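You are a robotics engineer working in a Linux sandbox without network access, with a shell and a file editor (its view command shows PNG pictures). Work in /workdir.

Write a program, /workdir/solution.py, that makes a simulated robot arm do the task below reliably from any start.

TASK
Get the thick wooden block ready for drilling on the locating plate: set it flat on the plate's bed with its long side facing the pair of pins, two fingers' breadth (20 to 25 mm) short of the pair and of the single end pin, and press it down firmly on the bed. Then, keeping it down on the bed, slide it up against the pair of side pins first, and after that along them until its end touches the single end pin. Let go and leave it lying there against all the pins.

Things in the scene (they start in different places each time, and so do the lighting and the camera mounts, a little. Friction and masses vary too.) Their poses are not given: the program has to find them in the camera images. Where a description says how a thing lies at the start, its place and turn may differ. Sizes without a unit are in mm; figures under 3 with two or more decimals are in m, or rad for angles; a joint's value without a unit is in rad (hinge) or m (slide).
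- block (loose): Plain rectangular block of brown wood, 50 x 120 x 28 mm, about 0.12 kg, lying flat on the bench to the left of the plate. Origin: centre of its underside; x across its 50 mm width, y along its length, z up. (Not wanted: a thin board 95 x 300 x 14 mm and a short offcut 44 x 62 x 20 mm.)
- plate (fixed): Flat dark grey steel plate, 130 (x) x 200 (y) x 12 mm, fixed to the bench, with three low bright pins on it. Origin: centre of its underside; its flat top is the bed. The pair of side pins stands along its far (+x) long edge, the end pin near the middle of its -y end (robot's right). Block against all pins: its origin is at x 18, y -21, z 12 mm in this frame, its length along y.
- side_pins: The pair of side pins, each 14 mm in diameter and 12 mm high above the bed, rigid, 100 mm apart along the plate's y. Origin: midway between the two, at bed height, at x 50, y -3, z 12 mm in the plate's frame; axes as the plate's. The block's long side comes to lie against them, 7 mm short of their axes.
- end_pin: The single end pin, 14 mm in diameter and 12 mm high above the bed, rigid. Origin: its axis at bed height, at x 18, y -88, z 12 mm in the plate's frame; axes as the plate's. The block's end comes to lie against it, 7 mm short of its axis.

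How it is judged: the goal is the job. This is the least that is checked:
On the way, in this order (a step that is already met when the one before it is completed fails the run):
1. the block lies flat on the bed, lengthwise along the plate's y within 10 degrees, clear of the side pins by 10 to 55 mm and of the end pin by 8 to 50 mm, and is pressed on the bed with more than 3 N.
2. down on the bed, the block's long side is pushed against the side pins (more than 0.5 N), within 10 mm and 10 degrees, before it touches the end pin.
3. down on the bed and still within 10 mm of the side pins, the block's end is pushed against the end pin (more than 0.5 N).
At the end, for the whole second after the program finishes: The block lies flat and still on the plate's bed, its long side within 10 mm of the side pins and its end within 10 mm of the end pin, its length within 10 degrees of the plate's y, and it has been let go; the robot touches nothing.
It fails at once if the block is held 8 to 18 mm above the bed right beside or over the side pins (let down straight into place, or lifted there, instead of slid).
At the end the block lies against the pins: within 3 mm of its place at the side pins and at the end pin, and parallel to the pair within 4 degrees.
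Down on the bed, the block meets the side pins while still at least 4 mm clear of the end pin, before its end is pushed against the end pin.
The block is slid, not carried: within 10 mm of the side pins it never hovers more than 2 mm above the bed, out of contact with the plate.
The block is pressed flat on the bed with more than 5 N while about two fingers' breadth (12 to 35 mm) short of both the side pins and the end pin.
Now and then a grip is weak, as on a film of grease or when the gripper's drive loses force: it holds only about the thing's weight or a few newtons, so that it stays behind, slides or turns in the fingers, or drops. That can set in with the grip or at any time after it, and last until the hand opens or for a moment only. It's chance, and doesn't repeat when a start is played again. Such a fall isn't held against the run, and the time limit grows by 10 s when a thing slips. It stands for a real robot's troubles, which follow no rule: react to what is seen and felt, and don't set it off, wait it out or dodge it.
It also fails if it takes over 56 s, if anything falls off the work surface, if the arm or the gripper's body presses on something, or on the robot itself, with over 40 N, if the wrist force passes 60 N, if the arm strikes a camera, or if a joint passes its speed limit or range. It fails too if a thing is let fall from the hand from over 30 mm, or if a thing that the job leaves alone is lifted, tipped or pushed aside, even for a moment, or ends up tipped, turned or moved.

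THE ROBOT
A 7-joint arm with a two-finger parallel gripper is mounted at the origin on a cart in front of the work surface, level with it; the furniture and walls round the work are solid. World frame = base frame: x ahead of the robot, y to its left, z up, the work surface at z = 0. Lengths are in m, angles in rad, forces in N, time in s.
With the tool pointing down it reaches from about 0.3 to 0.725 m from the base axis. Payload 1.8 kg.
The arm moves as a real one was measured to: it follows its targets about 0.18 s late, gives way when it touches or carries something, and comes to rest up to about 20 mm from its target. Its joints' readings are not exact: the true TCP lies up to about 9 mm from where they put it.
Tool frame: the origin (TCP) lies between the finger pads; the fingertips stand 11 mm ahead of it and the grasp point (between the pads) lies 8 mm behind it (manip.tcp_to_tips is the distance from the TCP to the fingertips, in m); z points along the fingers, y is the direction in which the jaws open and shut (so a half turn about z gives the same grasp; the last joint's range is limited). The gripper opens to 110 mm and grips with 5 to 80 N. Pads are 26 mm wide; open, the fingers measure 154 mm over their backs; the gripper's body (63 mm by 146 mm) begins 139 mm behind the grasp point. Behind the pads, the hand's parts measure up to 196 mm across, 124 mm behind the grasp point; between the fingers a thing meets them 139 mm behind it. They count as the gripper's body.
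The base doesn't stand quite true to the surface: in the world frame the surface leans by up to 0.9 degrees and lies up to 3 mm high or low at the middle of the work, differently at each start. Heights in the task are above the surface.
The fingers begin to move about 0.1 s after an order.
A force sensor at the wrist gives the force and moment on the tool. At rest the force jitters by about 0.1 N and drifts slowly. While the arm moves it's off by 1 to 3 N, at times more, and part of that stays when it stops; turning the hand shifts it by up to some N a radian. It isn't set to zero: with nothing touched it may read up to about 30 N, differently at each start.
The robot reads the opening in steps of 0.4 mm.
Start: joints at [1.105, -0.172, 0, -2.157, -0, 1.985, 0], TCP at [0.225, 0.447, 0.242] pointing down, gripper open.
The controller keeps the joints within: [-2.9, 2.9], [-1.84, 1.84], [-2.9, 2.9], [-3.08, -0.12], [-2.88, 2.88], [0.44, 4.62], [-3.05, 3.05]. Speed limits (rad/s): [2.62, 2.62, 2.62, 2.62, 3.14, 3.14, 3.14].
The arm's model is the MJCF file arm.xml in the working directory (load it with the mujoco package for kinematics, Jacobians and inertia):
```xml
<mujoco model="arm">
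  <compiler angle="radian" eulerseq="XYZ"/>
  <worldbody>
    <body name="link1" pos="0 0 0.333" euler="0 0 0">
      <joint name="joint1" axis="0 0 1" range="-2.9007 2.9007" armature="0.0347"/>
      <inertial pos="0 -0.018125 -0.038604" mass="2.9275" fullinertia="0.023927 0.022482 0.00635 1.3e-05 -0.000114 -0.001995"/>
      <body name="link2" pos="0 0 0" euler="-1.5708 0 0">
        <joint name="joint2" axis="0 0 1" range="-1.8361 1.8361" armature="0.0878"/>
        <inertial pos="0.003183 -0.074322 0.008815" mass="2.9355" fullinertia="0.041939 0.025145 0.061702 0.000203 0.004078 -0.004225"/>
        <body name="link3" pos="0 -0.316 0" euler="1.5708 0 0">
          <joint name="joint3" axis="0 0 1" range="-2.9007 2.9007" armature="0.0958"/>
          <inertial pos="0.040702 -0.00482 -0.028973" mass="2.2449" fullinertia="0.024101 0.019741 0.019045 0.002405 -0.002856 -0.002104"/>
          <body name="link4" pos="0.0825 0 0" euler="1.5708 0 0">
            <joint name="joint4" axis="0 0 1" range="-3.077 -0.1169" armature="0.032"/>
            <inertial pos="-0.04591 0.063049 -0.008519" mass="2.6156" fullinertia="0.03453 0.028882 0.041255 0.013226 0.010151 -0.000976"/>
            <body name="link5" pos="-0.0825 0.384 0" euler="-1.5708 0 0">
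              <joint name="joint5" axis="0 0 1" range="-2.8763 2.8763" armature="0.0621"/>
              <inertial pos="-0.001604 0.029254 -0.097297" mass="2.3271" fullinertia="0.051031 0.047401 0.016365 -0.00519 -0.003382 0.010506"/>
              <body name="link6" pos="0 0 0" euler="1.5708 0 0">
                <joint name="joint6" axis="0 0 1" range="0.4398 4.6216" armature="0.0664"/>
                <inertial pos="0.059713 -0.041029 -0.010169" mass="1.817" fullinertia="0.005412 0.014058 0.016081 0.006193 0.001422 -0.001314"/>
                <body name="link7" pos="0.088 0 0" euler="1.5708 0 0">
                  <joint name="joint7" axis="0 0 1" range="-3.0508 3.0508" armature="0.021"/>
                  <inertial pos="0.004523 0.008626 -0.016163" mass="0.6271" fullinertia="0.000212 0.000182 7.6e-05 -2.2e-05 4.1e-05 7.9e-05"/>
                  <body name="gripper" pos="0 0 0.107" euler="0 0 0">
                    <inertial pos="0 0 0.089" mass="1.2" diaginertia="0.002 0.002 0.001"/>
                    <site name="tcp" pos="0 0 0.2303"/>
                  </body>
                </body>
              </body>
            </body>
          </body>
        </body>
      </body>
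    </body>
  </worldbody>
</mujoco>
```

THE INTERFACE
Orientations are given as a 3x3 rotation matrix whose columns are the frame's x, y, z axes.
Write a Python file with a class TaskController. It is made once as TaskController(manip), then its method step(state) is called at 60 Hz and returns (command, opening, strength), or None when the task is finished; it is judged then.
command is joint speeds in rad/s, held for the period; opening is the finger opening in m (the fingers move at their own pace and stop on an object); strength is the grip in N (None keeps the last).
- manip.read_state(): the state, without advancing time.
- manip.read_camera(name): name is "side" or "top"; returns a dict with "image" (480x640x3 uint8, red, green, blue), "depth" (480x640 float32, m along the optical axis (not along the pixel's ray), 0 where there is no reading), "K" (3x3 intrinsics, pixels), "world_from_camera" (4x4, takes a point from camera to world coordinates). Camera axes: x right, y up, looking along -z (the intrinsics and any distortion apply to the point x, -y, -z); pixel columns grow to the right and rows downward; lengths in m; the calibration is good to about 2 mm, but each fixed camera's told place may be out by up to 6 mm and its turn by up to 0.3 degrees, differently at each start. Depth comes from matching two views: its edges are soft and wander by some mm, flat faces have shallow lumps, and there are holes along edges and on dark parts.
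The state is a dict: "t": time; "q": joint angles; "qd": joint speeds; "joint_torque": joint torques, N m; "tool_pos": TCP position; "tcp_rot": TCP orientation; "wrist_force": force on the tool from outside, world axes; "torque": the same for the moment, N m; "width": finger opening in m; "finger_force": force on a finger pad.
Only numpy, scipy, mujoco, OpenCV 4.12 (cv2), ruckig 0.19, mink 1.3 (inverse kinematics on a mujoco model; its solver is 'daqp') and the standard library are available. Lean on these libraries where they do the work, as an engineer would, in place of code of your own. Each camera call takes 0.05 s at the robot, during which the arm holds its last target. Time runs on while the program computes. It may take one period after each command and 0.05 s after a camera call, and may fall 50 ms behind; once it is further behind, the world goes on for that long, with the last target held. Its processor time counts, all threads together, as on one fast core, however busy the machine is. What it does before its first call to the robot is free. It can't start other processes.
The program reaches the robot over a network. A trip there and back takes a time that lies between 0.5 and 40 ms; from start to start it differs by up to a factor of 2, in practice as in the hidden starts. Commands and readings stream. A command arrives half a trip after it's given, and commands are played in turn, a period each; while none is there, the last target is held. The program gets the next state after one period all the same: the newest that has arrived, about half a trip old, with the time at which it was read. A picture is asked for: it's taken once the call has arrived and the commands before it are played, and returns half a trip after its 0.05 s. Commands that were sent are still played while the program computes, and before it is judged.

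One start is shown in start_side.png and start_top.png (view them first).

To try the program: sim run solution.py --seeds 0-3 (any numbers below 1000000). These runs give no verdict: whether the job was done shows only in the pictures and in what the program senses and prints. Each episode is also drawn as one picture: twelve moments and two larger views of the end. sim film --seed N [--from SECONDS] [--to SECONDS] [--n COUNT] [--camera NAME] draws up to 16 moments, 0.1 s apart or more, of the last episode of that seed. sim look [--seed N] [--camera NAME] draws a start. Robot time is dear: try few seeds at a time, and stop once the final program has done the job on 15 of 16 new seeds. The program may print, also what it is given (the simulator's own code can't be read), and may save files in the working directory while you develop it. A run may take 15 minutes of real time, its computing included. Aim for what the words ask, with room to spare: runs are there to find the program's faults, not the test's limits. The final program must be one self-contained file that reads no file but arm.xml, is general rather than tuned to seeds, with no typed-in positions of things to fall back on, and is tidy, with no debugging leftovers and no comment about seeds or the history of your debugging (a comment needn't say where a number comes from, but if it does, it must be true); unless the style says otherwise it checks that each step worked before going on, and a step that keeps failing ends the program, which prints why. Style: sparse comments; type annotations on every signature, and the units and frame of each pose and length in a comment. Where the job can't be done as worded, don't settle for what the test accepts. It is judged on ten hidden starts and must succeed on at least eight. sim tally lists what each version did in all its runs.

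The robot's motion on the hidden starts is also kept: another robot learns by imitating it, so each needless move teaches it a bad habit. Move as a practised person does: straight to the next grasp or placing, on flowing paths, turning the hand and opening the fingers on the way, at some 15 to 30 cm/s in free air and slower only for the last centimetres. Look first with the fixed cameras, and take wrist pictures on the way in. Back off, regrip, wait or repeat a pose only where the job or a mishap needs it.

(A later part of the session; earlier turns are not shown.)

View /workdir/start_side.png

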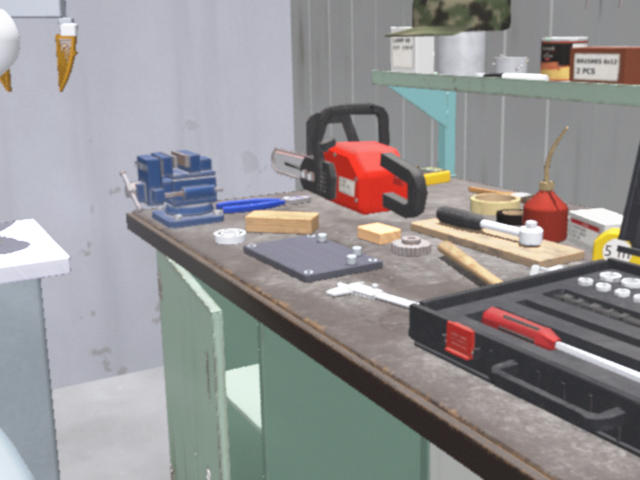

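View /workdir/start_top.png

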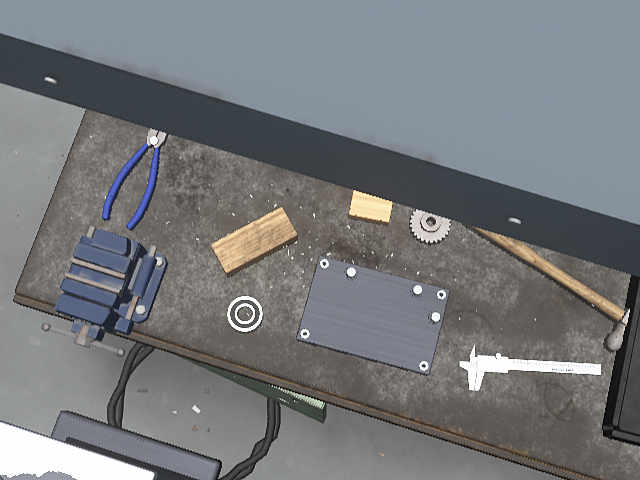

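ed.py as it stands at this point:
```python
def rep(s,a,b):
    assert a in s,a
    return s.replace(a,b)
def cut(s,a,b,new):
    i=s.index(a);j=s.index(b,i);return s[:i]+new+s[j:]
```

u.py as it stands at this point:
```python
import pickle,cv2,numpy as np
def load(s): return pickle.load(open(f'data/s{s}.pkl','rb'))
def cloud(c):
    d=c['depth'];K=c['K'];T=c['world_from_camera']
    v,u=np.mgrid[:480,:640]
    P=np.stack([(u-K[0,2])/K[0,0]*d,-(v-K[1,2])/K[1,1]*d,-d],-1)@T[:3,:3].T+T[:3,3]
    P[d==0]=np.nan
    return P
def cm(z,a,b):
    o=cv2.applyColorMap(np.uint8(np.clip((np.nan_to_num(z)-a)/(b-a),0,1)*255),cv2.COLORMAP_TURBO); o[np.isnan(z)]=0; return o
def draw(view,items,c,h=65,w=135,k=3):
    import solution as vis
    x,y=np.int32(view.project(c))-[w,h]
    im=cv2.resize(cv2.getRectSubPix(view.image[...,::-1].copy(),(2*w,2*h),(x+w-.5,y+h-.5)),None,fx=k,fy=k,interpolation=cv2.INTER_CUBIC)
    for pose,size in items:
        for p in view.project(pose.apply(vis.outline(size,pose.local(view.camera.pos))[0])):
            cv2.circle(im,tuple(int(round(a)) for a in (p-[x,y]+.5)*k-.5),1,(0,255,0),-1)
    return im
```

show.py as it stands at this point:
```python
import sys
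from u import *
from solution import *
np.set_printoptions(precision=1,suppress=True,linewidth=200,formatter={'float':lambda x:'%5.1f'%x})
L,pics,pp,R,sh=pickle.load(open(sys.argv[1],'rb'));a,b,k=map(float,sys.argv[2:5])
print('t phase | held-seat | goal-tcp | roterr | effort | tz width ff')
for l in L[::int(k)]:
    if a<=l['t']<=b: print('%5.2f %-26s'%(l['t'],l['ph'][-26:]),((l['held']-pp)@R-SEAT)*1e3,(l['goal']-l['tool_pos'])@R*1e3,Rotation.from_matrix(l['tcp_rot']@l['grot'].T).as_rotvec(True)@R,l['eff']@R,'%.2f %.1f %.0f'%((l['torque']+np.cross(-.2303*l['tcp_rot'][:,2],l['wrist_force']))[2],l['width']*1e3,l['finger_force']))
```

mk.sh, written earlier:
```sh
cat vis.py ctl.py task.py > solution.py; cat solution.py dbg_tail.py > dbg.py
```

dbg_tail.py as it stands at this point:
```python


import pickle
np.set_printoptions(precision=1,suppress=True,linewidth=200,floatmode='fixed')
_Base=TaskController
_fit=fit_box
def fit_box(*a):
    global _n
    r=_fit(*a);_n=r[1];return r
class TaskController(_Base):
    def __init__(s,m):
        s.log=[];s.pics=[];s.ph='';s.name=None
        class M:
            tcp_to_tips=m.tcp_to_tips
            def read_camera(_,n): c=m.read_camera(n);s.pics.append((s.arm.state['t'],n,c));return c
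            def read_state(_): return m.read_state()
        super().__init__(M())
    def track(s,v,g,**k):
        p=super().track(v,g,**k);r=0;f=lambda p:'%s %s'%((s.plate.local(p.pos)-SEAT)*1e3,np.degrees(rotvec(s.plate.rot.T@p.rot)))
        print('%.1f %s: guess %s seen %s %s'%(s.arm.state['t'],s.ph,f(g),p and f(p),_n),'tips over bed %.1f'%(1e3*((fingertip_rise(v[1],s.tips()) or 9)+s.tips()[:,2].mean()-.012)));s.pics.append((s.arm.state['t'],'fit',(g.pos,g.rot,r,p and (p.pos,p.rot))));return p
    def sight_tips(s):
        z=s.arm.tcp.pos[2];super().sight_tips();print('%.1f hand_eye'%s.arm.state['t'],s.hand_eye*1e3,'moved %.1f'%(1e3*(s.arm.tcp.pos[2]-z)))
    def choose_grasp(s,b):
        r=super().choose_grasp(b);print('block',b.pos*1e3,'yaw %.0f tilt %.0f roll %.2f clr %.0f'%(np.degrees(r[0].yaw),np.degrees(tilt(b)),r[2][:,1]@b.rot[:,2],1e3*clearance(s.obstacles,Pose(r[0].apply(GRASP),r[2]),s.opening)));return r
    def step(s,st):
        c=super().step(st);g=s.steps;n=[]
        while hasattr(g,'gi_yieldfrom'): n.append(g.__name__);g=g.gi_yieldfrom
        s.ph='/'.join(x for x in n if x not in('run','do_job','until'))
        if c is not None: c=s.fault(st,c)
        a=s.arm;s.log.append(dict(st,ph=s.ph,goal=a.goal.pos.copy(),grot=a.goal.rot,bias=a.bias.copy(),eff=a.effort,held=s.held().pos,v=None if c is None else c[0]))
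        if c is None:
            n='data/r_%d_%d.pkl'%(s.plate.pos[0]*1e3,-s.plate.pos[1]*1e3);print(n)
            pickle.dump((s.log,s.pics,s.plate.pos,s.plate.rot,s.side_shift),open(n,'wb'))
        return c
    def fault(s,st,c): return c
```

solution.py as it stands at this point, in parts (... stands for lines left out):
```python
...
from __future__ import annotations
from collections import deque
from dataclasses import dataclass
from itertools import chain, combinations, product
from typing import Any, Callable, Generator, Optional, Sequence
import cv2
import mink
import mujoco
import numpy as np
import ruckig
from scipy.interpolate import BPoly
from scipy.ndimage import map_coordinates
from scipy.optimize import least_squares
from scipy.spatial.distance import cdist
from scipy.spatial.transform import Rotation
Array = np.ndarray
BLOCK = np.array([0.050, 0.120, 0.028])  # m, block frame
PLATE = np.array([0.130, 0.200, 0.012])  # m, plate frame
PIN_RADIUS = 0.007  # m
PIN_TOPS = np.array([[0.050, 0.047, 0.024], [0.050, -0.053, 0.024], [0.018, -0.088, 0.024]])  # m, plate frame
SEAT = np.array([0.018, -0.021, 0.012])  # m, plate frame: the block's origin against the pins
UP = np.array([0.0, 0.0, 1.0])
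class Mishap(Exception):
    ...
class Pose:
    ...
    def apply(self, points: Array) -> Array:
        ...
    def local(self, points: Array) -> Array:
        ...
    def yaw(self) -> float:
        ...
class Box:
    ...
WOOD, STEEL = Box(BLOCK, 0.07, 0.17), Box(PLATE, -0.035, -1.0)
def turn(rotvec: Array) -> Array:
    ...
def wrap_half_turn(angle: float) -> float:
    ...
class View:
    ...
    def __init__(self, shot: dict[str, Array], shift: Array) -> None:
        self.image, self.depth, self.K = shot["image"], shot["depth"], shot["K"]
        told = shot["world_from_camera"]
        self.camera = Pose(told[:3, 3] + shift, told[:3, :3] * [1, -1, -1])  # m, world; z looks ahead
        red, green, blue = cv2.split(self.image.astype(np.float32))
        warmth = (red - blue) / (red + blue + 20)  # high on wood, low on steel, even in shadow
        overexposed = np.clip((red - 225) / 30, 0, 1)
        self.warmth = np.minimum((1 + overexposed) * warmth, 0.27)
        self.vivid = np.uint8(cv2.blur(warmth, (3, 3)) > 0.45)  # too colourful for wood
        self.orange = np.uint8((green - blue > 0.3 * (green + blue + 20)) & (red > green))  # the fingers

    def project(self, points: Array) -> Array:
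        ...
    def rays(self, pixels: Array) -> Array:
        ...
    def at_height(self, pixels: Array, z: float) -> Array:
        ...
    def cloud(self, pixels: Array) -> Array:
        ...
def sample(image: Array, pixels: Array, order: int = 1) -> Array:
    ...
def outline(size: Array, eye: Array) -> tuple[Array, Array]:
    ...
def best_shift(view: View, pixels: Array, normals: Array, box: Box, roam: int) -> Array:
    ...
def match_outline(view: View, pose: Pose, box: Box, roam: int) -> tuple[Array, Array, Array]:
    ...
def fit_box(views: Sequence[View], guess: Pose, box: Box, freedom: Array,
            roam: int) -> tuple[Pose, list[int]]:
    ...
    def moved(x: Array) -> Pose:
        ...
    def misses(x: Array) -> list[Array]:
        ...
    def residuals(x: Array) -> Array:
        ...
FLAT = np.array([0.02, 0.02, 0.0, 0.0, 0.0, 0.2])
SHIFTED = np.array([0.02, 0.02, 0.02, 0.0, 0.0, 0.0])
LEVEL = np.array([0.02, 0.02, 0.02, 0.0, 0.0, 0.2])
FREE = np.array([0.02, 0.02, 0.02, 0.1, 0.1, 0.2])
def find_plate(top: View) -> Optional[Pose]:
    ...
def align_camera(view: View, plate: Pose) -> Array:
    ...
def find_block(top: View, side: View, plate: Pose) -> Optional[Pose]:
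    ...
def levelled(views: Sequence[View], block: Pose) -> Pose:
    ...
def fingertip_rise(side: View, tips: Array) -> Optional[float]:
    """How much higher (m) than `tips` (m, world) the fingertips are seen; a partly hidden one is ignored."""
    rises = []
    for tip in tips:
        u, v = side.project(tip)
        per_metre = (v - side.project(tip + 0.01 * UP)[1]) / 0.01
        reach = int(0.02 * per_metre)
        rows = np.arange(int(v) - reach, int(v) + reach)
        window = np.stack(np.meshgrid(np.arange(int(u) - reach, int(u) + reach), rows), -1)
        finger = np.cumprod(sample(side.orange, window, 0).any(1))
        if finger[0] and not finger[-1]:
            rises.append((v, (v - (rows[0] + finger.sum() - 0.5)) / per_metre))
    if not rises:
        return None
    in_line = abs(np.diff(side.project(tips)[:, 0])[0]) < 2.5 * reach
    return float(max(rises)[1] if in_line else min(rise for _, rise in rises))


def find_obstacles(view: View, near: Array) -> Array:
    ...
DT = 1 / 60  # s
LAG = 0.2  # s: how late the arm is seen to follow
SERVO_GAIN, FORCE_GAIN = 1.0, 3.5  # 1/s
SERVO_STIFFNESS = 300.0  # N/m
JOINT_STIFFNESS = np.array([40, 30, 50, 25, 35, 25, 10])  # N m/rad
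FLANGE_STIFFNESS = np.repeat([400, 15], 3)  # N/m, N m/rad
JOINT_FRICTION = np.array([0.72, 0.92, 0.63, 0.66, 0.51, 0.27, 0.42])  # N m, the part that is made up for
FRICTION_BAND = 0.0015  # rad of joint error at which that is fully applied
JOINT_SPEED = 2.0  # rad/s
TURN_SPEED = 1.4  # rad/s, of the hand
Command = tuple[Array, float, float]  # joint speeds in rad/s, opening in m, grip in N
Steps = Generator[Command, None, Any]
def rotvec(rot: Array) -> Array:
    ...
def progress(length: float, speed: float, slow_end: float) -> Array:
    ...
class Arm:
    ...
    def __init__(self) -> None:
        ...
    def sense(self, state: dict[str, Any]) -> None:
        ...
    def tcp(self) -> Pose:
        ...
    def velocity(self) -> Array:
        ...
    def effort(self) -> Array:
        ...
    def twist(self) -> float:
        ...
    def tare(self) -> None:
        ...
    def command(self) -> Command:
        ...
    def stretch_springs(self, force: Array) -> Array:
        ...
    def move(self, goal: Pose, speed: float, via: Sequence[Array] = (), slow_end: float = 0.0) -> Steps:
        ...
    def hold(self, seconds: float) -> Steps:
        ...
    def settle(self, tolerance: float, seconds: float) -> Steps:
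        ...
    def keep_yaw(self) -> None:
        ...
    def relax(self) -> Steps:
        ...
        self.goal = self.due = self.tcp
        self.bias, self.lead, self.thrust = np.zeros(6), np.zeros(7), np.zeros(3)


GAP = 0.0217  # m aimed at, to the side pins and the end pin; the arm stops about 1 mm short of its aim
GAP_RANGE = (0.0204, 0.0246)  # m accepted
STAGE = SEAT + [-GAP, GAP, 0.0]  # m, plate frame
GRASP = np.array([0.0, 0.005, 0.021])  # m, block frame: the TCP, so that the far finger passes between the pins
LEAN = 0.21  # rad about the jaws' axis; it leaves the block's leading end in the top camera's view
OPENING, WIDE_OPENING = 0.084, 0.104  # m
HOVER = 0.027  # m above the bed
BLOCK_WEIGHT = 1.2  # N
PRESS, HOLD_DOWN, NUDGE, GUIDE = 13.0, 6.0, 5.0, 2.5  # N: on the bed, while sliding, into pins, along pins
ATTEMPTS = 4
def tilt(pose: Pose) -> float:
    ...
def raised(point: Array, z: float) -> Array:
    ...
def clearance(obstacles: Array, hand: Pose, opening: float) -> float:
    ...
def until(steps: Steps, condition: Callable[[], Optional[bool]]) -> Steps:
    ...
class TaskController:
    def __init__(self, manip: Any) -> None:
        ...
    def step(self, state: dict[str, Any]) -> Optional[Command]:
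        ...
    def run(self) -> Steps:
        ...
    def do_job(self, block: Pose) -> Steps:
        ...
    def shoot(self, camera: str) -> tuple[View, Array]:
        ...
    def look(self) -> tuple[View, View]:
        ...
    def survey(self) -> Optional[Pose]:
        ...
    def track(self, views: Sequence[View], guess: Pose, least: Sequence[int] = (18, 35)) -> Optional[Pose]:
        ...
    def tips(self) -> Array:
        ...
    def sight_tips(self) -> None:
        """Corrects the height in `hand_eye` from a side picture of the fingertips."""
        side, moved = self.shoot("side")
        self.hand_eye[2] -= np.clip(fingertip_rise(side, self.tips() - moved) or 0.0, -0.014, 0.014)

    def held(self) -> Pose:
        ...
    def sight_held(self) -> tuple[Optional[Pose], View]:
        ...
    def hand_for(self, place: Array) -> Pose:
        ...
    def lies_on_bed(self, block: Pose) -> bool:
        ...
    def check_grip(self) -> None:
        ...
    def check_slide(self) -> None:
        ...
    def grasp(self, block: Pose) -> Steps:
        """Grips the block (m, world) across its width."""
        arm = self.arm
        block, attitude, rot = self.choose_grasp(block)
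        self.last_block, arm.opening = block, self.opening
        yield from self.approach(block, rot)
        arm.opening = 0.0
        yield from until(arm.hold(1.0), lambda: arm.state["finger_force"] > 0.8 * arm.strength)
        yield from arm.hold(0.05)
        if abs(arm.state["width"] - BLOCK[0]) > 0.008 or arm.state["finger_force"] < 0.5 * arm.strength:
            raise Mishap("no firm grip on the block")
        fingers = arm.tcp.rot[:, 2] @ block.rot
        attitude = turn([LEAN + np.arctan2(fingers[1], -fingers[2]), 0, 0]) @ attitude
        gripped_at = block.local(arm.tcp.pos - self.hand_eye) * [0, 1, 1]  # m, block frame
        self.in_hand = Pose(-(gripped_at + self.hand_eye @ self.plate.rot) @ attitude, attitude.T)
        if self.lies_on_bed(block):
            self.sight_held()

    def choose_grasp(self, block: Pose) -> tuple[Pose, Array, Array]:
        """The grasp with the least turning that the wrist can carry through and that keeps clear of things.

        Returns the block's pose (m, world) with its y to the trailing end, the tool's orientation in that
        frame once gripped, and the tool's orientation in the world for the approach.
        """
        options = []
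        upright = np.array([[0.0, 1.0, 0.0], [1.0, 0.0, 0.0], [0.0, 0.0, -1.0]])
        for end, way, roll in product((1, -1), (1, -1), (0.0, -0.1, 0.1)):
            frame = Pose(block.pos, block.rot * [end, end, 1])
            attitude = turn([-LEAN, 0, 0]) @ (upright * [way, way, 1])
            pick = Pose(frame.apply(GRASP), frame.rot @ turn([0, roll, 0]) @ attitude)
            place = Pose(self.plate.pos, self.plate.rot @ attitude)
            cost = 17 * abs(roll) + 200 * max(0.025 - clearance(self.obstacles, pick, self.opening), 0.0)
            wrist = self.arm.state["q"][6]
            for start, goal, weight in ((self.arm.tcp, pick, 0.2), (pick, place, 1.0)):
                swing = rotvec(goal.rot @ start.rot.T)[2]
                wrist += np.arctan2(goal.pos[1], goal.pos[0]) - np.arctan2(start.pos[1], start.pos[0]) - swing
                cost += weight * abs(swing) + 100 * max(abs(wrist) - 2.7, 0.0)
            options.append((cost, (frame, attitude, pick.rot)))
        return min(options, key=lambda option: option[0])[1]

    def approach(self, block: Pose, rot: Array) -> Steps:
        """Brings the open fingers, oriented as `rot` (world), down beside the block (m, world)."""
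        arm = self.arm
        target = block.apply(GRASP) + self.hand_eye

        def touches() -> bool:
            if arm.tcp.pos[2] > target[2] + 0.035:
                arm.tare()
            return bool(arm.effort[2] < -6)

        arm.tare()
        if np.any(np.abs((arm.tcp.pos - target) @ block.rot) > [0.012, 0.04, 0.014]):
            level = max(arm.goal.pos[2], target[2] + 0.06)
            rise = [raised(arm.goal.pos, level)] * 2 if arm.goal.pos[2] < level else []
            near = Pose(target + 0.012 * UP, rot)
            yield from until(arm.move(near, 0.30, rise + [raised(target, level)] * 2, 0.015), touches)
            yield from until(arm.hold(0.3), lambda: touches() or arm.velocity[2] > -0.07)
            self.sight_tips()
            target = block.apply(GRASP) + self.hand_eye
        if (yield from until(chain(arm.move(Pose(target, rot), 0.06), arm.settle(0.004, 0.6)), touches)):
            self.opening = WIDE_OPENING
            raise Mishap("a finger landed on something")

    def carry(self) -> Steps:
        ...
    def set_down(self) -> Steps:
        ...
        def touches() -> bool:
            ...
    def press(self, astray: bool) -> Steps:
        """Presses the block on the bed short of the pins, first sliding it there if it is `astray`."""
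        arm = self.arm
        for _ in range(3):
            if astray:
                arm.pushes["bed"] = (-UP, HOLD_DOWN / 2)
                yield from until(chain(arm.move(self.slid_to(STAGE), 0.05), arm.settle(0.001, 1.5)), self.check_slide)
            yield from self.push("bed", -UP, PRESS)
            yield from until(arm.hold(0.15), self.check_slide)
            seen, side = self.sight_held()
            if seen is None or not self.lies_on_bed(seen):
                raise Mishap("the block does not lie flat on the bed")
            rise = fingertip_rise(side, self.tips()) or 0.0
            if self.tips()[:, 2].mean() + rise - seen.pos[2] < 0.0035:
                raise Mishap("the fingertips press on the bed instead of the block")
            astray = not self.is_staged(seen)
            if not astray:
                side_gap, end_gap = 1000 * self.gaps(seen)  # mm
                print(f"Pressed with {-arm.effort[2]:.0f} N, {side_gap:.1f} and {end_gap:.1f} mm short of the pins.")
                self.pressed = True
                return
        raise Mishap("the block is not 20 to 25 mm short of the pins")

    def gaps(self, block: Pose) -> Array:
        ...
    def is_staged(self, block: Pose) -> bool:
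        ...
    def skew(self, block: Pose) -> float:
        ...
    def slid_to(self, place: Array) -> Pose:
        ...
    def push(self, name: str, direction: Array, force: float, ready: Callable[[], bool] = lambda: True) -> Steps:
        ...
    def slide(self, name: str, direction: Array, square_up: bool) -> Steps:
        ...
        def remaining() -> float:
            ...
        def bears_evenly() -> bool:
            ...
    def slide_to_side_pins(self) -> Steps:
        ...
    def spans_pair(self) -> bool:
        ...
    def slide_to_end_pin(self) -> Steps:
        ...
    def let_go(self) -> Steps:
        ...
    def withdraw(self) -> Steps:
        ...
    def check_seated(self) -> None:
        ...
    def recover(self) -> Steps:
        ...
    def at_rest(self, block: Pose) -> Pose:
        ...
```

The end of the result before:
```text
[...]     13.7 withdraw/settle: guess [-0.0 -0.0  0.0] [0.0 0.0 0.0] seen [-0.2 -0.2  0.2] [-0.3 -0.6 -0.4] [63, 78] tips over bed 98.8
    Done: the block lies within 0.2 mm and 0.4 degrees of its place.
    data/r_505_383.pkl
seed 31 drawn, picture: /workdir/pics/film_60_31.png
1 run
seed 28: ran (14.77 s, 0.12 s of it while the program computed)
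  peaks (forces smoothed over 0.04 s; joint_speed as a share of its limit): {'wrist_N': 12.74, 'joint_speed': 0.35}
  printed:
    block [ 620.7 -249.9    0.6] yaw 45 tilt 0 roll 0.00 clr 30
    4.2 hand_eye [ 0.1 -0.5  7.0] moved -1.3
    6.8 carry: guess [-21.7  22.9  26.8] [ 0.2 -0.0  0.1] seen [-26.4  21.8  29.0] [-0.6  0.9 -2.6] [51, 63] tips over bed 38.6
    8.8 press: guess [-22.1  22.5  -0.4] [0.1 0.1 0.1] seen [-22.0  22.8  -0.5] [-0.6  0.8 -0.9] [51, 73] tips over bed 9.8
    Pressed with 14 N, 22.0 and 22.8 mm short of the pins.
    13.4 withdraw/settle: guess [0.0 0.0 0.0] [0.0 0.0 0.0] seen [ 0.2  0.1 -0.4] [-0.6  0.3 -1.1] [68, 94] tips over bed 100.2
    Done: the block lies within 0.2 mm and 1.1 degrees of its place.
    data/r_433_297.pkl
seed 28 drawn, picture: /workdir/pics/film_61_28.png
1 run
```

```bash
cd /workdir; python - <<'E'
from ed import *
s=open('solution.py').read()
s=rep(s,"0.005, 0.021]","0.005, 0.022]")
s=rep(s,"block, attitude, rot = self.choose_grasp(block)","block, pick = self.choose_grasp(block)").replace("self.approach(block, rot)","self.approach(block, pick)")
s=cut(s,"        fingers = arm.tcp.rot[:, 2]","        gripped_at",'''        block_rot = turn(UP * rotvec(arm.tcp.rot @ pick.rot.T)[2]) @ block.rot  # the jaws turn it into line
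        attitude = block_rot.T @ arm.tcp.rot
''')
s=rep(s,"-> tuple[Pose, Array, Array]:\n        \"\"\"The grasp","-> tuple[Pose, Pose]:\n        \"\"\"The grasp")
s=cut(s,"        Returns the block's pose (m, world) with its y",'        """\n        options',"        Returns the block's pose, with its y to the trailing end, and the TCP's (both in m, world).\n")
s=cut(s,"            attitude = turn([-LEAN","            place =",'''            attitude = turn([0, roll, 0]) @ turn([-LEAN, 0, 0]) @ (upright * [way, way, 1])
            pick = Pose(frame.apply(GRASP + UP * abs(roll) * BLOCK[0] / 2), frame.rot @ attitude)
''')
s=rep(s,"(frame, attitude, pick.rot)","(frame, pick)")
s=rep(s,'''rot: Array) -> Steps:
        """Brings the open fingers, oriented as `rot` (world), down beside the block (m, world)."""''','''pick: Pose) -> Steps:
        """Brings the open fingers down beside the block, to the TCP pose `pick` (both in m, world)."""''')
s=s.replace("target = block.apply(GRASP) + self.hand_eye","target = pick.pos + self.hand_eye").replace("0.012 * UP, rot)","0.012 * UP, pick.rot)")
s=cut(s,"        if (yield from until(chain(arm.move(Pose(target, rot)","    def carry",'''        if (yield from until(chain(arm.move(Pose(target, pick.rot), 0.06), arm.settle(0.004, 0.6)), touches)):
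            if arm.tcp.pos[2] > target[2] + 0.004:
                self.opening = WIDE_OPENING
                raise Mishap("a finger landed on something")
            self.hand_eye[2] += 0.006  # the fingertips reached the surface
            yield from arm.move(Pose(pick.pos + self.hand_eye, pick.rot), 0.06)
            yield from arm.settle(0.002, 0.8)

''')
open('solution.py','w').write(s)
d=open('dbg_tail.py').read().replace("r[2][:,1]","r[1].rot[:,1]").replace("Pose(r[0].apply(GRASP),r[2])","r[1]");open('dbg_tail.py','w').write(d)
E
sh mk.sh; sed 's/(0.0, -0.1, 0.1)/(-0.1,)/' dbg.py > flt.py; sim run flt.py --seeds 37; sed 's/(0.0, -0.1, 0.1)/(0.1,)/' dbg.py > flt.py; sim run flt.py --seeds 31
```

```text
seed 37: ran (15.09 s, 0.14 s of it while the program computed)
  peaks (forces smoothed over 0.04 s; joint_speed as a share of its limit): {'wrist_N': 12.41, 'joint_speed': 0.29}
  printed:
    block [ 594.4 -136.9   -4.4] yaw -19 tilt 0 roll 0.10 clr 26
    3.9 hand_eye [-2.4  1.2  1.9] moved -1.3
    6.8 carry: guess [-22.9  22.5  26.3] [-0.1  0.2 -0.2] seen [-20.6  22.7  27.3] [-0.7  1.1 -0.2] [49, 76] tips over bed 36.6
    8.7 press: guess [-21.5  23.2  -0.8] [0.1 0.0 0.1] seen [-21.2  22.8  -0.7] [-1.4  0.2  0.2] [49, 77] tips over bed 9.0
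    Pressed with 13 N, 21.2 and 22.8 mm short of the pins.
    13.7 withdraw/settle: guess [ 0.0 -0.0  0.0] [0.0 0.0 0.0] seen [ 0.4 -0.2 -0.8] [-1.7  1.3 -1.1] [62, 84] tips over bed 96.6
    Done: the block lies within 0.4 mm and 1.1 degrees of its place.
    data/r_501_354.pkl
seed 37 drawn, picture: /workdir/pics/film_62_37.png
1 run
seed 31: ran (15.02 s, 0.13 s of it while the program computed)
  peaks (forces smoothed over 0.04 s; joint_speed as a share of its limit): {'wrist_N': 12.18, 'joint_speed': 0.27}
  printed:
    block [ 498.5 -129.3    2.9] yaw -33 tilt 0 roll -0.10 clr 37
    3.7 hand_eye [-4.4  1.8  1.6] moved -1.2
    6.9 carry: guess [-22.7  24.0  25.7] [ 0.2 -0.0 -0.3] seen [-21.3  25.6  22.4] [ 0.5 -0.1  0.3] [55, 76] tips over bed 51.2
    8.7 press: guess [-21.8  22.5  -1.3] [ 0.1  0.1 -0.0] seen [-21.5  22.0  -0.4] [-0.8 -0.3  1.0] [56, 79] tips over bed 28.0
    Pressed with 14 N, 21.5 and 22.0 mm short of the pins.
    13.7 withdraw/settle: guess [-0.0 -0.0  0.0] [0.0 0.0 0.0] seen [-0.1 -0.3  0.2] [-0.2 -0.4 -0.5] [80, 78] tips over bed 101.1
    Done: the block lies within 0.3 mm and 0.5 degrees of its place.
    data/r_505_383.pkl
seed 31 drawn, picture: /workdir/pics/film_63_31.png
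1 run
```

```bash
cd /workdir; python - <<'E'
from ed import *
s=open('solution.py').read()
s=rep(s,"    for tip in tips:\n","    for tip in sorted(tips, key=lambda tip: side.camera.local(tip)[2]):\n")
s=rep(s,"rises.append((v, (v - (rows[0] + finger.sum() - 0.5)) / per_metre))","rises.append((v - (rows[0] + finger.sum() - 0.5)) / per_metre)")
s=rep(s,"max(rises)[1] if in_line else min(rise for _, rise in rises)","rises[0] if in_line else min(rises)")
open('solution.py','w').write(s)
from u import *
from solution import *
L,pics,pp,R,sh=pickle.load(open('data/r_505_383.pkl','rb'));p=[p for p in pics if p[1]=='side'][3];l=min(L,key=lambda l:abs(l['t']-p[0]))
T=Pose(l['tool_pos'],l['tcp_rot']).apply(np.array([[0,.024,.011],[0,-.024,.011]]));print('tips',fingertip_rise(View(p[2],sh),T)+T[:,2].mean()-.012)
E
sim run solution.py --seeds 100-107
```

```text
tips 0.012807673916119689
seed 100: ran (15.12 s, 0.07 s of it while the program computed)
  peaks (forces smoothed over 0.04 s; joint_speed as a share of its limit): {'wrist_N': 12.87, 'joint_speed': 0.42}
  printed:
    Pressed with 13 N, 22.9 and 23.8 mm short of the pins.
    Done: the block lies within 0.6 mm and 1.2 degrees of its place.
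seed 101: ran (14.61 s, 0.07 s of it while the program computed)
  peaks (forces smoothed over 0.04 s; joint_speed as a share of its limit): {'wrist_N': 12.76, 'joint_speed': 0.48}
  printed:
    Pressed with 14 N, 22.1 and 23.5 mm short of the pins.
    Done: the block lies within 0.6 mm and 1.6 degrees of its place.
seed 102: ran (14.88 s, 0.07 s of it while the program computed)
  peaks (forces smoothed over 0.04 s; joint_speed as a share of its limit): {'wrist_N': 12.68, 'joint_speed': 0.29}
  printed:
    Pressed with 13 N, 20.6 and 22.9 mm short of the pins.
    Done: the block lies within 0.4 mm and 0.7 degrees of its place.
seed 103: ran (18.62 s, 0.08 s of it while the program computed)
  peaks (forces smoothed over 0.04 s; joint_speed as a share of its limit): {'wrist_N': 17.07, 'joint_speed': 0.34}
  printed:
    9.5 s: the block slips in the fingers
    Pressed with 12 N, 21.7 and 24.1 mm short of the pins.
    Done: the block lies within 0.3 mm and 1.1 degrees of its place.
seed 104: ran (14.57 s, 0.06 s of it while the program computed)
  peaks (forces smoothed over 0.04 s; joint_speed as a share of its limit): {'wrist_N': 12.73, 'joint_speed': 0.4}
  printed:
    Pressed with 14 N, 23.8 and 22.9 mm short of the pins.
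    Done: the block lies within 0.4 mm and 0.6 degrees of its place.
seed 105: ran (14.56 s, 0.07 s of it while the program computed)
  peaks (forces smoothed over 0.04 s; joint_speed as a share of its limit): {'wrist_N': 12.1, 'joint_speed': 0.52}
  printed:
    Pressed with 14 N, 21.9 and 22.6 mm short of the pins.
    Done: the block lies within 0.3 mm and 0.6 degrees of its place.
seed 106: ran (14.36 s, 0.07 s of it while the program computed)
  peaks (forces smoothed over 0.04 s; joint_speed as a share of its limit): {'wrist_N': 12.91, 'joint_speed': 0.25}
  printed:
    Pressed with 13 N, 22.4 and 23.3 mm short of the pins.
    Done: the block lies within 0.2 mm and 0.6 degrees of its place.
seed 107: ran (19.37 s, 0.07 s of it while the program computed)
  peaks (forces smoothed over 0.04 s; joint_speed as a share of its limit): {'wrist_N': 15.18, 'joint_speed': 0.3}
  printed:
    4.4 s: a finger landed on something
    Pressed with 14 N, 22.0 and 22.6 mm short of the pins.
    Done: the block lies within 0.3 mm and 1.1 degrees of its place.
seed 100 drawn, picture: /workdir/pics/film_71_100.png
seed 101 drawn, picture: /workdir/pics/film_71_101.png
seed 102 drawn, picture: /workdir/pics/film_71_102.png
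seed 103 drawn, picture: /workdir/pics/film_71_103.png
seed 104 drawn, picture: /workdir/pics/film_71_104.png
seed 105 drawn, picture: /workdir/pics/film_71_105.png
seed 106 drawn, picture: /workdir/pics/film_71_106.png
seed 107 drawn, picture: /workdir/pics/film_71_107.png
8 run
```

```bash
cd /workdir; cp pics/film_71_107.png a107.png; sh mk.sh; sim run dbg.py --seeds 107 | tee o.txt; python show.py $(grep -o 'data/r.*pkl' o.txt) 3.2 5 4
```

View /workdir/a107.png

```text
seed 107: ran (19.43 s, 0.13 s of it while the program computed)
  peaks (forces smoothed over 0.04 s; joint_speed as a share of its limit): {'wrist_N': 15.18, 'joint_speed': 0.3}
  printed:
    block [ 515.1 -163.0   -1.7] yaw -24 tilt 0 roll 0.00 clr 57
    3.8 hand_eye [ -4.9   2.3 -13.0] moved -1.2
    4.4 s: a finger landed on something
    5.0 recover/let_go: guess [ 52.3 225.8 -12.0] [  0.0   0.0 -29.7] seen [ 52.9 226.1 -14.2] [ -0.9  -1.5 -29.5] [75, 94] tips over bed 7.0
    block [ 515.2 -162.3   -2.1] yaw -24 tilt 0 roll 0.00 clr 47
    8.9 carry: guess [-20.5  20.7  21.6] [-0.2 -0.1 -0.0] seen [-25.5  25.1  21.0] [-0.8  0.4 -1.1] [43, 72] tips over bed 45.6
    10.6 press: guess [-22.9  25.1  -0.9] [0.3 0.2 0.0] seen [-22.7  24.6  -0.6] [-1.0  0.2 -0.1] [43, 74] tips over bed 24.3
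    12.8 press: guess [-22.0  22.5  -0.5] [ 0.1  0.1 -0.0] seen [-22.0  22.6  -0.6] [-1.1  0.3 -0.1] [43, 71] tips over bed 24.5
    Pressed with 14 N, 22.0 and 22.6 mm short of the pins.
    18.1 withdraw/settle: guess [0.0 0.0 0.0] [0.0 0.0 0.0] seen [ 0.3  0.1 -0.4] [-1.1  0.5 -1.1] [56, 92] tips over bed 92.0
    Done: the block lies within 0.3 mm and 1.1 degrees of its place.
    data/r_464_373.pkl
seed 107 drawn, picture: /workdir/pics/film_72_107.png
1 run
t phase | held-seat | goal-tcp | roterr | effort | tz width ff
 3.26 grasp/approach             [ 49.9 233.6  58.1] [  0.2  -0.8 -18.8] [  0.4   0.1   0.0] [  0.1  -0.6   0.7] 0.07 84.2 0
 3.33 grasp/approach             [ 49.1 234.7  44.9] [  1.0  -1.9  -9.7] [  0.5   0.3   0.0] [  0.1  -0.5   0.7] 0.07 84.2 0
 3.39 grasp/approach             [ 48.5 235.6  35.6] [  1.6  -2.7  -4.3] [  0.6   0.5   0.0] [  0.1  -0.1   0.4] 0.09 84.2 0
 3.46 grasp/approach             [ 48.4 236.0  29.7] [  1.7  -3.1  -2.5] [  0.6   0.5   0.1] [  0.2   0.2   0.7] 0.07 84.2 0
 3.52 grasp/approach             [ 48.7 236.0  26.5] [  1.4  -3.2  -3.0] [  0.5   0.5   0.1] [  0.4   0.2  -0.1] 0.07 84.2 0
 3.59 grasp/approach             [ 49.2 235.7  24.7] [  0.9  -2.9  -3.7] [  0.5   0.4   0.1] [ -0.2   0.4  -0.5] 0.06 84.2 0
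 3.66 grasp/approach             [ 49.7 235.3  23.3] [  0.4  -2.4  -3.0] [  0.4   0.3   0.1] [ -0.1   0.2  -1.0] 0.07 84.2 0
 3.73 grasp/approach             [ 49.9 235.0  21.9] [  0.2  -2.1  -1.6] [  0.4   0.2   0.1] [  0.3   0.1  -1.4] 0.06 84.2 0
 3.85 grasp/approach             [ 49.7 234.6  19.5] [  0.4  -1.8   0.6] [  0.3   0.2   0.1] [  0.3   0.2  -1.3] 0.09 84.2 0
 3.92 grasp/approach             [ 49.6 234.5  19.0] [  0.5  -1.7  -0.3] [  0.3   0.2   0.1] [  0.0   0.3  -1.1] 0.08 84.2 0
 3.98 grasp/approach             [ 49.7 234.4  19.0] [  0.4  -1.5  -3.5] [  0.3   0.2   0.1] [  0.2   0.3  -1.3] 0.09 84.2 0
 4.05 grasp/approach             [ 49.9 234.3  19.1] [  0.2  -1.4  -7.4] [  0.3   0.1   0.1] [  0.2   0.3  -1.3] 0.06 84.2 0
 4.12 grasp/approach             [ 50.1 234.1  18.8] [  0.0  -1.2 -11.2] [  0.2   0.1   0.1] [  0.1   0.3  -1.6] 0.06 84.2 0
 4.18 grasp/approach             [ 50.1 234.0  17.3] [ -0.0  -1.2 -13.7] [  0.2   0.0   0.1] [  0.3   0.2  -1.6] 0.08 84.2 0
 4.25 grasp/approach             [ 49.9 234.1  14.3] [  0.2  -1.3 -14.6] [  0.2  -0.0   0.1] [  0.0  -0.2  -1.8] 0.06 84.2 0
 4.32 grasp/approach             [ 49.6 234.3  10.0] [  0.5  -1.5 -13.3] [  0.2  -0.0   0.1] [  0.1   0.2  -1.6] 0.04 84.2 0
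 4.38 grasp/approach             [ 49.4 234.5   5.0] [  0.7  -1.6  -9.6] [  0.2   0.0   0.0] [  0.4   0.5  -1.2] 0.04 84.2 0
 4.45 recover/let_go/relax       [ 49.7 234.2   2.1] [  0.4  -1.3  -6.9] [  0.1   0.0   0.0] [  3.2  -1.8 -15.1] -0.02 84.2 11
 4.52 recover/let_go/relax       [ 50.4 234.1   3.2] [ -0.3  -1.2  -7.9] [  0.0  -0.1   0.1] [  4.4  -1.6 -12.5] 0.02 84.2 4
 4.58 recover/let_go/relax       [ 50.4 234.1   3.2] [ -0.3  -1.2  -7.9] [  0.0  -0.1   0.0] [  3.0  -1.3  -9.1] 0.01 84.2 4
 4.65 recover/let_go/relax       [ 50.4 234.1   3.2] [ -0.3  -1.2  -7.9] [  0.0  -0.1   0.0] [  3.0  -1.3  -9.3] -0.00 84.2 4
 4.72 recover/let_go/relax       [ 50.4 234.1   3.2] [ -0.3  -1.2  -7.9] [  0.0  -0.1   0.0] [  3.1  -1.3  -9.2] 0.01 84.2 4
 4.78 recover/let_go/relax       [ 50.5 234.0   3.4] [ -0.4  -1.2  -8.1] [  0.0  -0.1   0.0] [  3.3  -1.4  -8.2] 0.02 84.2 3
 4.85 recover/let_go/relax       [ 50.6 234.0   3.6] [ -0.5  -1.1  -8.3] [  0.0  -0.1   0.0] [  3.2  -1.1  -7.1] 0.03 84.2 3
```

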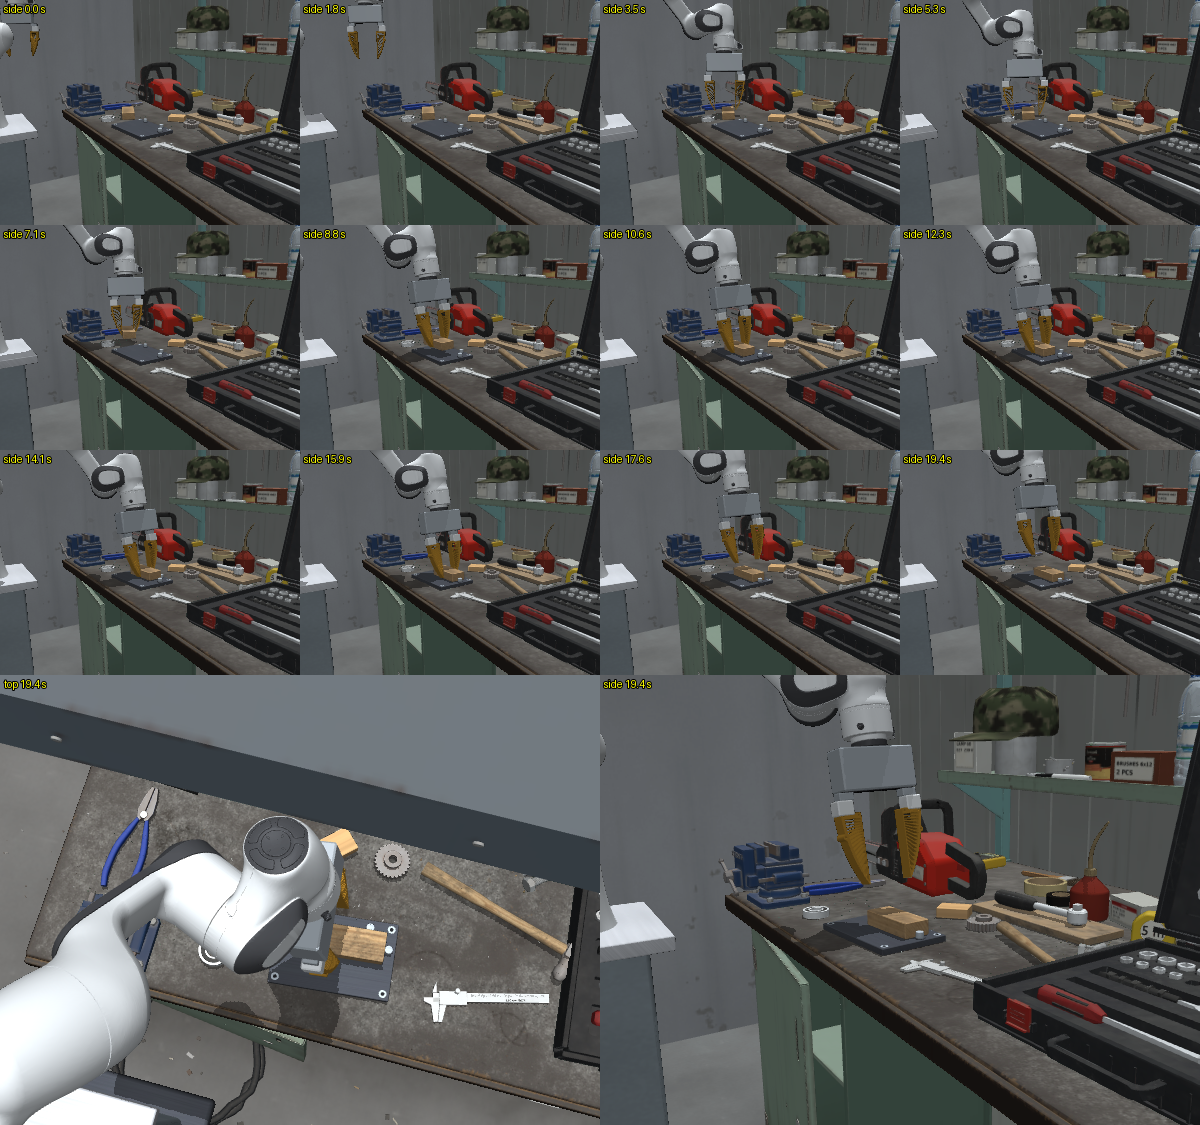

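```bash
cd /workdir; python - <<'E'
from u import *
from solution import *
L,pics,pp,R,sh=pickle.load(open('data/r_464_373.pkl','rb'));S=[p for p in pics if p[1]=='side'];ims=[]
for p in (S[1],S[2],S[4]):
    st=min(L,key=lambda l:abs(l['t']-p[0]));c=p[2]
    v=View(c,sh);x,y=np.int32(v.project(st['tool_pos']));sl=np.s_[y-30:y+30,x-50:x+50];im=c['image'][sl];f=im.astype(float)
    o=cm(v.orange*1.,0,1)
    for q in v.project(Pose(st['tool_pos'],st['tcp_rot']).apply(np.array([[0,st['width']/2,.011],[0,-st['width']/2,.011]]))+sh*[.5,.5,0]): o[int(q[1]),int(q[0])]=255
    ims.append(np.hstack([cv2.resize(a,None,fx=5,fy=5,interpolation=0) for a in(im[...,::-1],cm((f[...,1]-f[...,2])/(f[...,1]+f[...,2]+20),0,.6),o[sl])]))
cv2.imwrite('m.png',np.vstack(ims))
E
```

View /workdir/m.png

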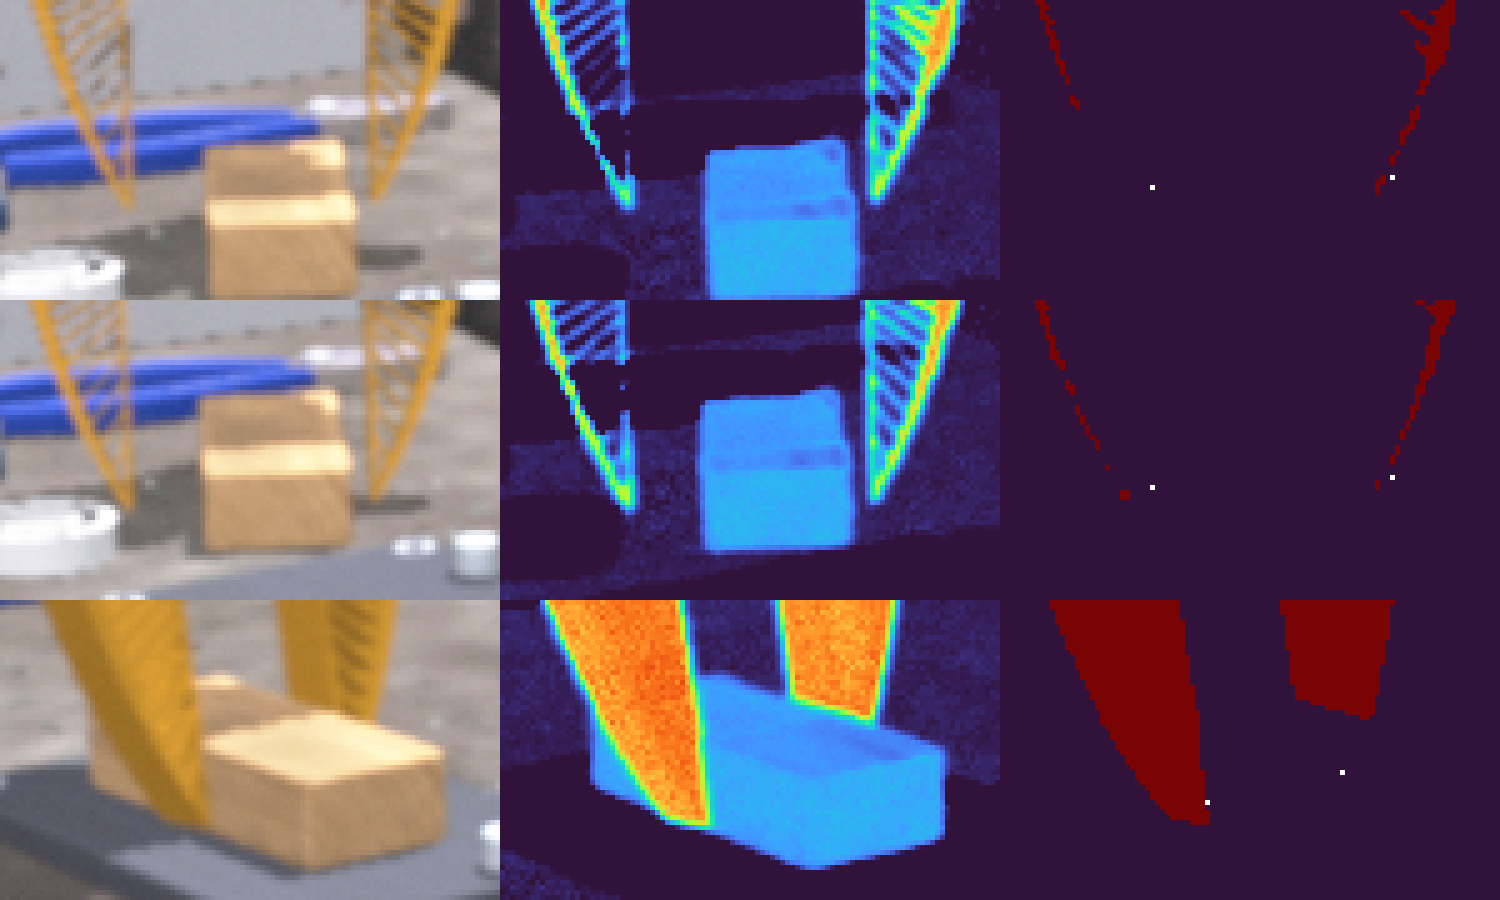

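```bash
cd /workdir; python - <<'E'
from ed import *
s=open('solution.py').read()
s=cut(s,"        finger = np.cumprod","    if not rises",'''        finger = rows[sample(side.orange, window, 0).any(1)]
        if len(finger) >= 3:
            rises.append((v - finger[-1] - 0.5) / per_metre)
''')
s=rep(s,"or 0.0, -0.014, 0.014)","or 0.0, -0.014, 0.008)")
open('solution.py','w').write(s)
from u import *
from solution import *
import glob
np.set_printoptions(precision=1,suppress=True,linewidth=200)
for f in sorted(glob.glob('data/r_*')):
    L,pics,pp,R,sh=pickle.load(open(f,'rb'));S=[p for p in pics if p[1]=='side'];o=[]
    for p in (S[1],S[2],S[-2]):
        l=min(L,key=lambda l:abs(l['t']-p[0]));v=View(p[2],sh);r,g,b=cv2.split(np.float32(v.image))
        T=Pose(l['tool_pos'],l['tcp_rot']).apply(np.array([[0,l['width']/2,.011],[0,-l['width']/2,.011]]))+sh*[.5,.5,0];a=[]
        for th in(.2,.22,.24,.27,.3):
            v.orange=np.uint8((g-b>th*(g+b+20))&(r>g));a.append(1e3*(fingertip_rise(v,T) or .099))
        o.append(np.array(a))
    print(f[5:],*o)
E
```

```text
Traceback (most recent call last):
  File "<stdin>", line 15, in <module>
IndexError: list index out of range
```

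```bash
cd /workdir; python - <<'E'
from u import *
from solution import *
import glob
np.set_printoptions(precision=1,suppress=True,linewidth=200)
for f in sorted(glob.glob('data/r_*')):
    L,pics,pp,R,sh=pickle.load(open(f,'rb'));S=[p for p in pics if p[1]=='side'];o=[]
    v=View(S[0][2],sh);r,g,b=cv2.split(np.float32(v.image));B=find_block(View(pics[0][2],0),v,Pose(pp,R))
    x,y=np.int32(v.project(B.pos+UP*.014));w=((g-b)/(g+b+20))[y-10:y+12,x-16:x+16].max()
    for p in (S[1],S[2],S[-2]) if len(S)>2 else ():
        l=min(L,key=lambda l:abs(l['t']-p[0]));v=View(p[2],sh);r,g,b=cv2.split(np.float32(v.image))
        T=Pose(l['tool_pos'],l['tcp_rot']).apply(np.array([[0,l['width']/2,.011],[0,-l['width']/2,.011]]))+sh*[.5,.5,0];a=[]
        for th in(.2,.22,.24,.27,.3):
            v.orange=np.uint8((g-b>th*(g+b+20))&(r>g));a.append(1e3*(fingertip_rise(v,T) or .099))
        o.append(np.array(a))
    print('wood %.2f'%w,*o,end='\n' if o else ' ')
E
```

```text
wood 0.15 wood 0.14 wood 0.14 wood 0.16 wood 0.17 wood 0.14 [-11.8 -11.8 -11.8 -10.  -10. ] [-6.7 -6.7 -6.7 -6.7 -6.7] [-6.  -6.  -6.  -6.  -4.4]
wood 0.14 [-4.1 -4.1 -4.1 -4.1 -4.1] [-2.9 -2.9 -2.9 -2.9 -2.9] [-2.5 -2.5 -2.5 -0.9 -0.9]
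wood 0.17 wood 0.14 [-4.5 -4.5 -4.5 -4.5 -2.6] [-6.  -6.  -4.5 -4.5 -4.5] [-4.  -4.  -4.  -2.5 -2.5]
wood 0.16 wood 0.16 [-9.1 -7.4 -7.4 -7.4 -7.4] [-4.6 -4.6 -4.6 -4.6 -4.6] [-5.7 -4.1 -4.1 -4.1 -4.1]
wood 0.16 wood 0.16 [-7.6 -7.6 -7.6 -5.8 -5.8] [-5.9 -4.3 -4.3 -4.3 -4.3] [-5.1 -3.6 -3.6 -3.6 -3.6]
wood 0.17 wood 0.14 wood 0.15 wood 0.15 wood 0.16 wood 0.16 wood 0.17 wood 0.16 wood 0.15 [-7.1 -5.9 -5.3 -5.3 -5.3] [-5.6 -5.6 -5.6 -5.6 -3.8] [-7.1 -7.1 -5.6 -5.6 -5.6]
wood 0.17 wood 0.15 wood 0.15 [-4.  -4.  -2.2 -2.2 -2.2] [-1.5 -1.5 -1.5 -1.2 -1.2] [-1.9 -1.9 -1.9 -0.3 -0.3]
wood 0.14 wood 0.13 wood 0.15 [-8.7 -8.7 -8.7 -8.7 -6.9] [-8.1 -8.1 -8.1 -8.1 -6.5] [-7.6 -7.6 -7.6 -7.6 -6.1]
wood 0.16 wood 0.16 wood 0.13 [-4.2 -4.2 -2.3 -2.3 -2.3] [-6.3 -6.3 -6.3 -4.8 -4.8] [-3.5 -3.5 -3.5 -3.5 -1.9]
wood 0.16 wood 0.15 [-2.5 -2.5 -2.5 -2.5 -2.5] [-5.6 -4.  -4.  -4.  -4. ] [-5.2 -3.7 -3.7 -3.7 -3.7]
wood 0.14 wood 0.15 [-10.6 -10.6 -10.6 -10.6  -8.8] [-10.4  -8.8  -8.8  -8.8  -8.8] [-8.8 -8.8 -8.8 -7.2 -7.2]
wood 0.16 [-3.6 -3.6 -3.6 -3.6 -1.9] [-5.2 -4.3 -4.3 -4.3 -3.7] [-3.7 -3.7 -3.7 -2.1 -2.1]
wood 0.15
```

```bash
cd /workdir; sed -i 's/green - blue > 0.3 \*/green - blue > 0.24 */; s/0.005, 0.022\]/0.005, 0.021]/; s/seen.pos\[2\] < 0.0035/seen.pos[2] < 0.0025/' solution.py; sim run solution.py --seeds 107 | grep -v drawn; sim run solution.py --seeds 200-207
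```

```text
seed 107: ran (14.77 s, 0.07 s of it while the program computed)
  peaks (forces smoothed over 0.04 s; joint_speed as a share of its limit): {'wrist_N': 13.53, 'joint_speed': 0.3}
  printed:
    Pressed with 14 N, 21.7 and 23.4 mm short of the pins.
    Done: the block lies within 0.4 mm and 1.2 degrees of its place.
1 run
seed 200: ran (14.59 s, 0.07 s of it while the program computed)
  peaks (forces smoothed over 0.04 s; joint_speed as a share of its limit): {'wrist_N': 12.78, 'joint_speed': 0.39}
  printed:
    Pressed with 14 N, 23.0 and 22.6 mm short of the pins.
    Done: the block lies within 0.4 mm and 1.2 degrees of its place.
seed 201: ran (15.42 s, 0.06 s of it while the program computed)
  peaks (forces smoothed over 0.04 s; joint_speed as a share of its limit): {'wrist_N': 11.57, 'joint_speed': 0.44}
  printed:
    Pressed with 13 N, 22.8 and 22.1 mm short of the pins.
    Done: the block lies within 0.4 mm and 0.8 degrees of its place.
seed 202: ran (14.67 s, 0.07 s of it while the program computed)
  peaks (forces smoothed over 0.04 s; joint_speed as a share of its limit): {'wrist_N': 12.73, 'joint_speed': 0.28}
  printed:
    Pressed with 14 N, 22.0 and 21.6 mm short of the pins.
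    Done: the block lies within 0.3 mm and 0.8 degrees of its place.
seed 203: ran (14.46 s, 0.06 s of it while the program computed)
  peaks (forces smoothed over 0.04 s; joint_speed as a share of its limit): {'wrist_N': 12.09, 'joint_speed': 0.34}
  printed:
    Pressed with 13 N, 22.3 and 21.4 mm short of the pins.
    Done: the block lies within 0.2 mm and 0.9 degrees of its place.
seed 204: ran (14.36 s, 0.07 s of it while the program computed)
  peaks (forces smoothed over 0.04 s; joint_speed as a share of its limit): {'wrist_N': 12.92, 'joint_speed': 0.36}
  printed:
    Pressed with 14 N, 22.4 and 23.7 mm short of the pins.
    Done: the block lies within 0.5 mm and 0.2 degrees of its place.
seed 205: ran (14.18 s, 0.07 s of it while the program computed)
  peaks (forces smoothed over 0.04 s; joint_speed as a share of its limit): {'wrist_N': 13.08, 'joint_speed': 0.49}
  printed:
    Pressed with 14 N, 21.6 and 22.0 mm short of the pins.
    Done: the block lies within 0.2 mm and 0.4 degrees of its place.
seed 206: ran (14.64 s, 0.07 s of it while the program computed)
  peaks (forces smoothed over 0.04 s; joint_speed as a share of its limit): {'wrist_N': 12.63, 'joint_speed': 0.4}
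  printed:
    Pressed with 14 N, 22.9 and 23.7 mm short of the pins.
    Done: the block lies within 0.5 mm and 1.4 degrees of its place.
seed 207: ran (14.52 s, 0.08 s of it while the program computed)
  peaks (forces smoothed over 0.04 s; joint_speed as a share of its limit): {'wrist_N': 12.51, 'joint_speed': 0.55}
  printed:
    Pressed with 14 N, 22.5 and 22.4 mm short of the pins.
    Done: the block lies within 0.5 mm and 0.8 degrees of its place.
seed 200 drawn, picture: /workdir/pics/film_81_200.png
seed 201 drawn, picture: /workdir/pics/film_81_201.png
seed 202 drawn, picture: /workdir/pics/film_81_202.png
seed 203 drawn, picture: /workdir/pics/film_81_203.png
seed 204 drawn, picture: /workdir/pics/film_81_204.png
seed 205 drawn, picture: /workdir/pics/film_81_205.png
seed 206 drawn, picture: /workdir/pics/film_81_206.png
seed 207 drawn, picture: /workdir/pics/film_81_207.png
8 run
```

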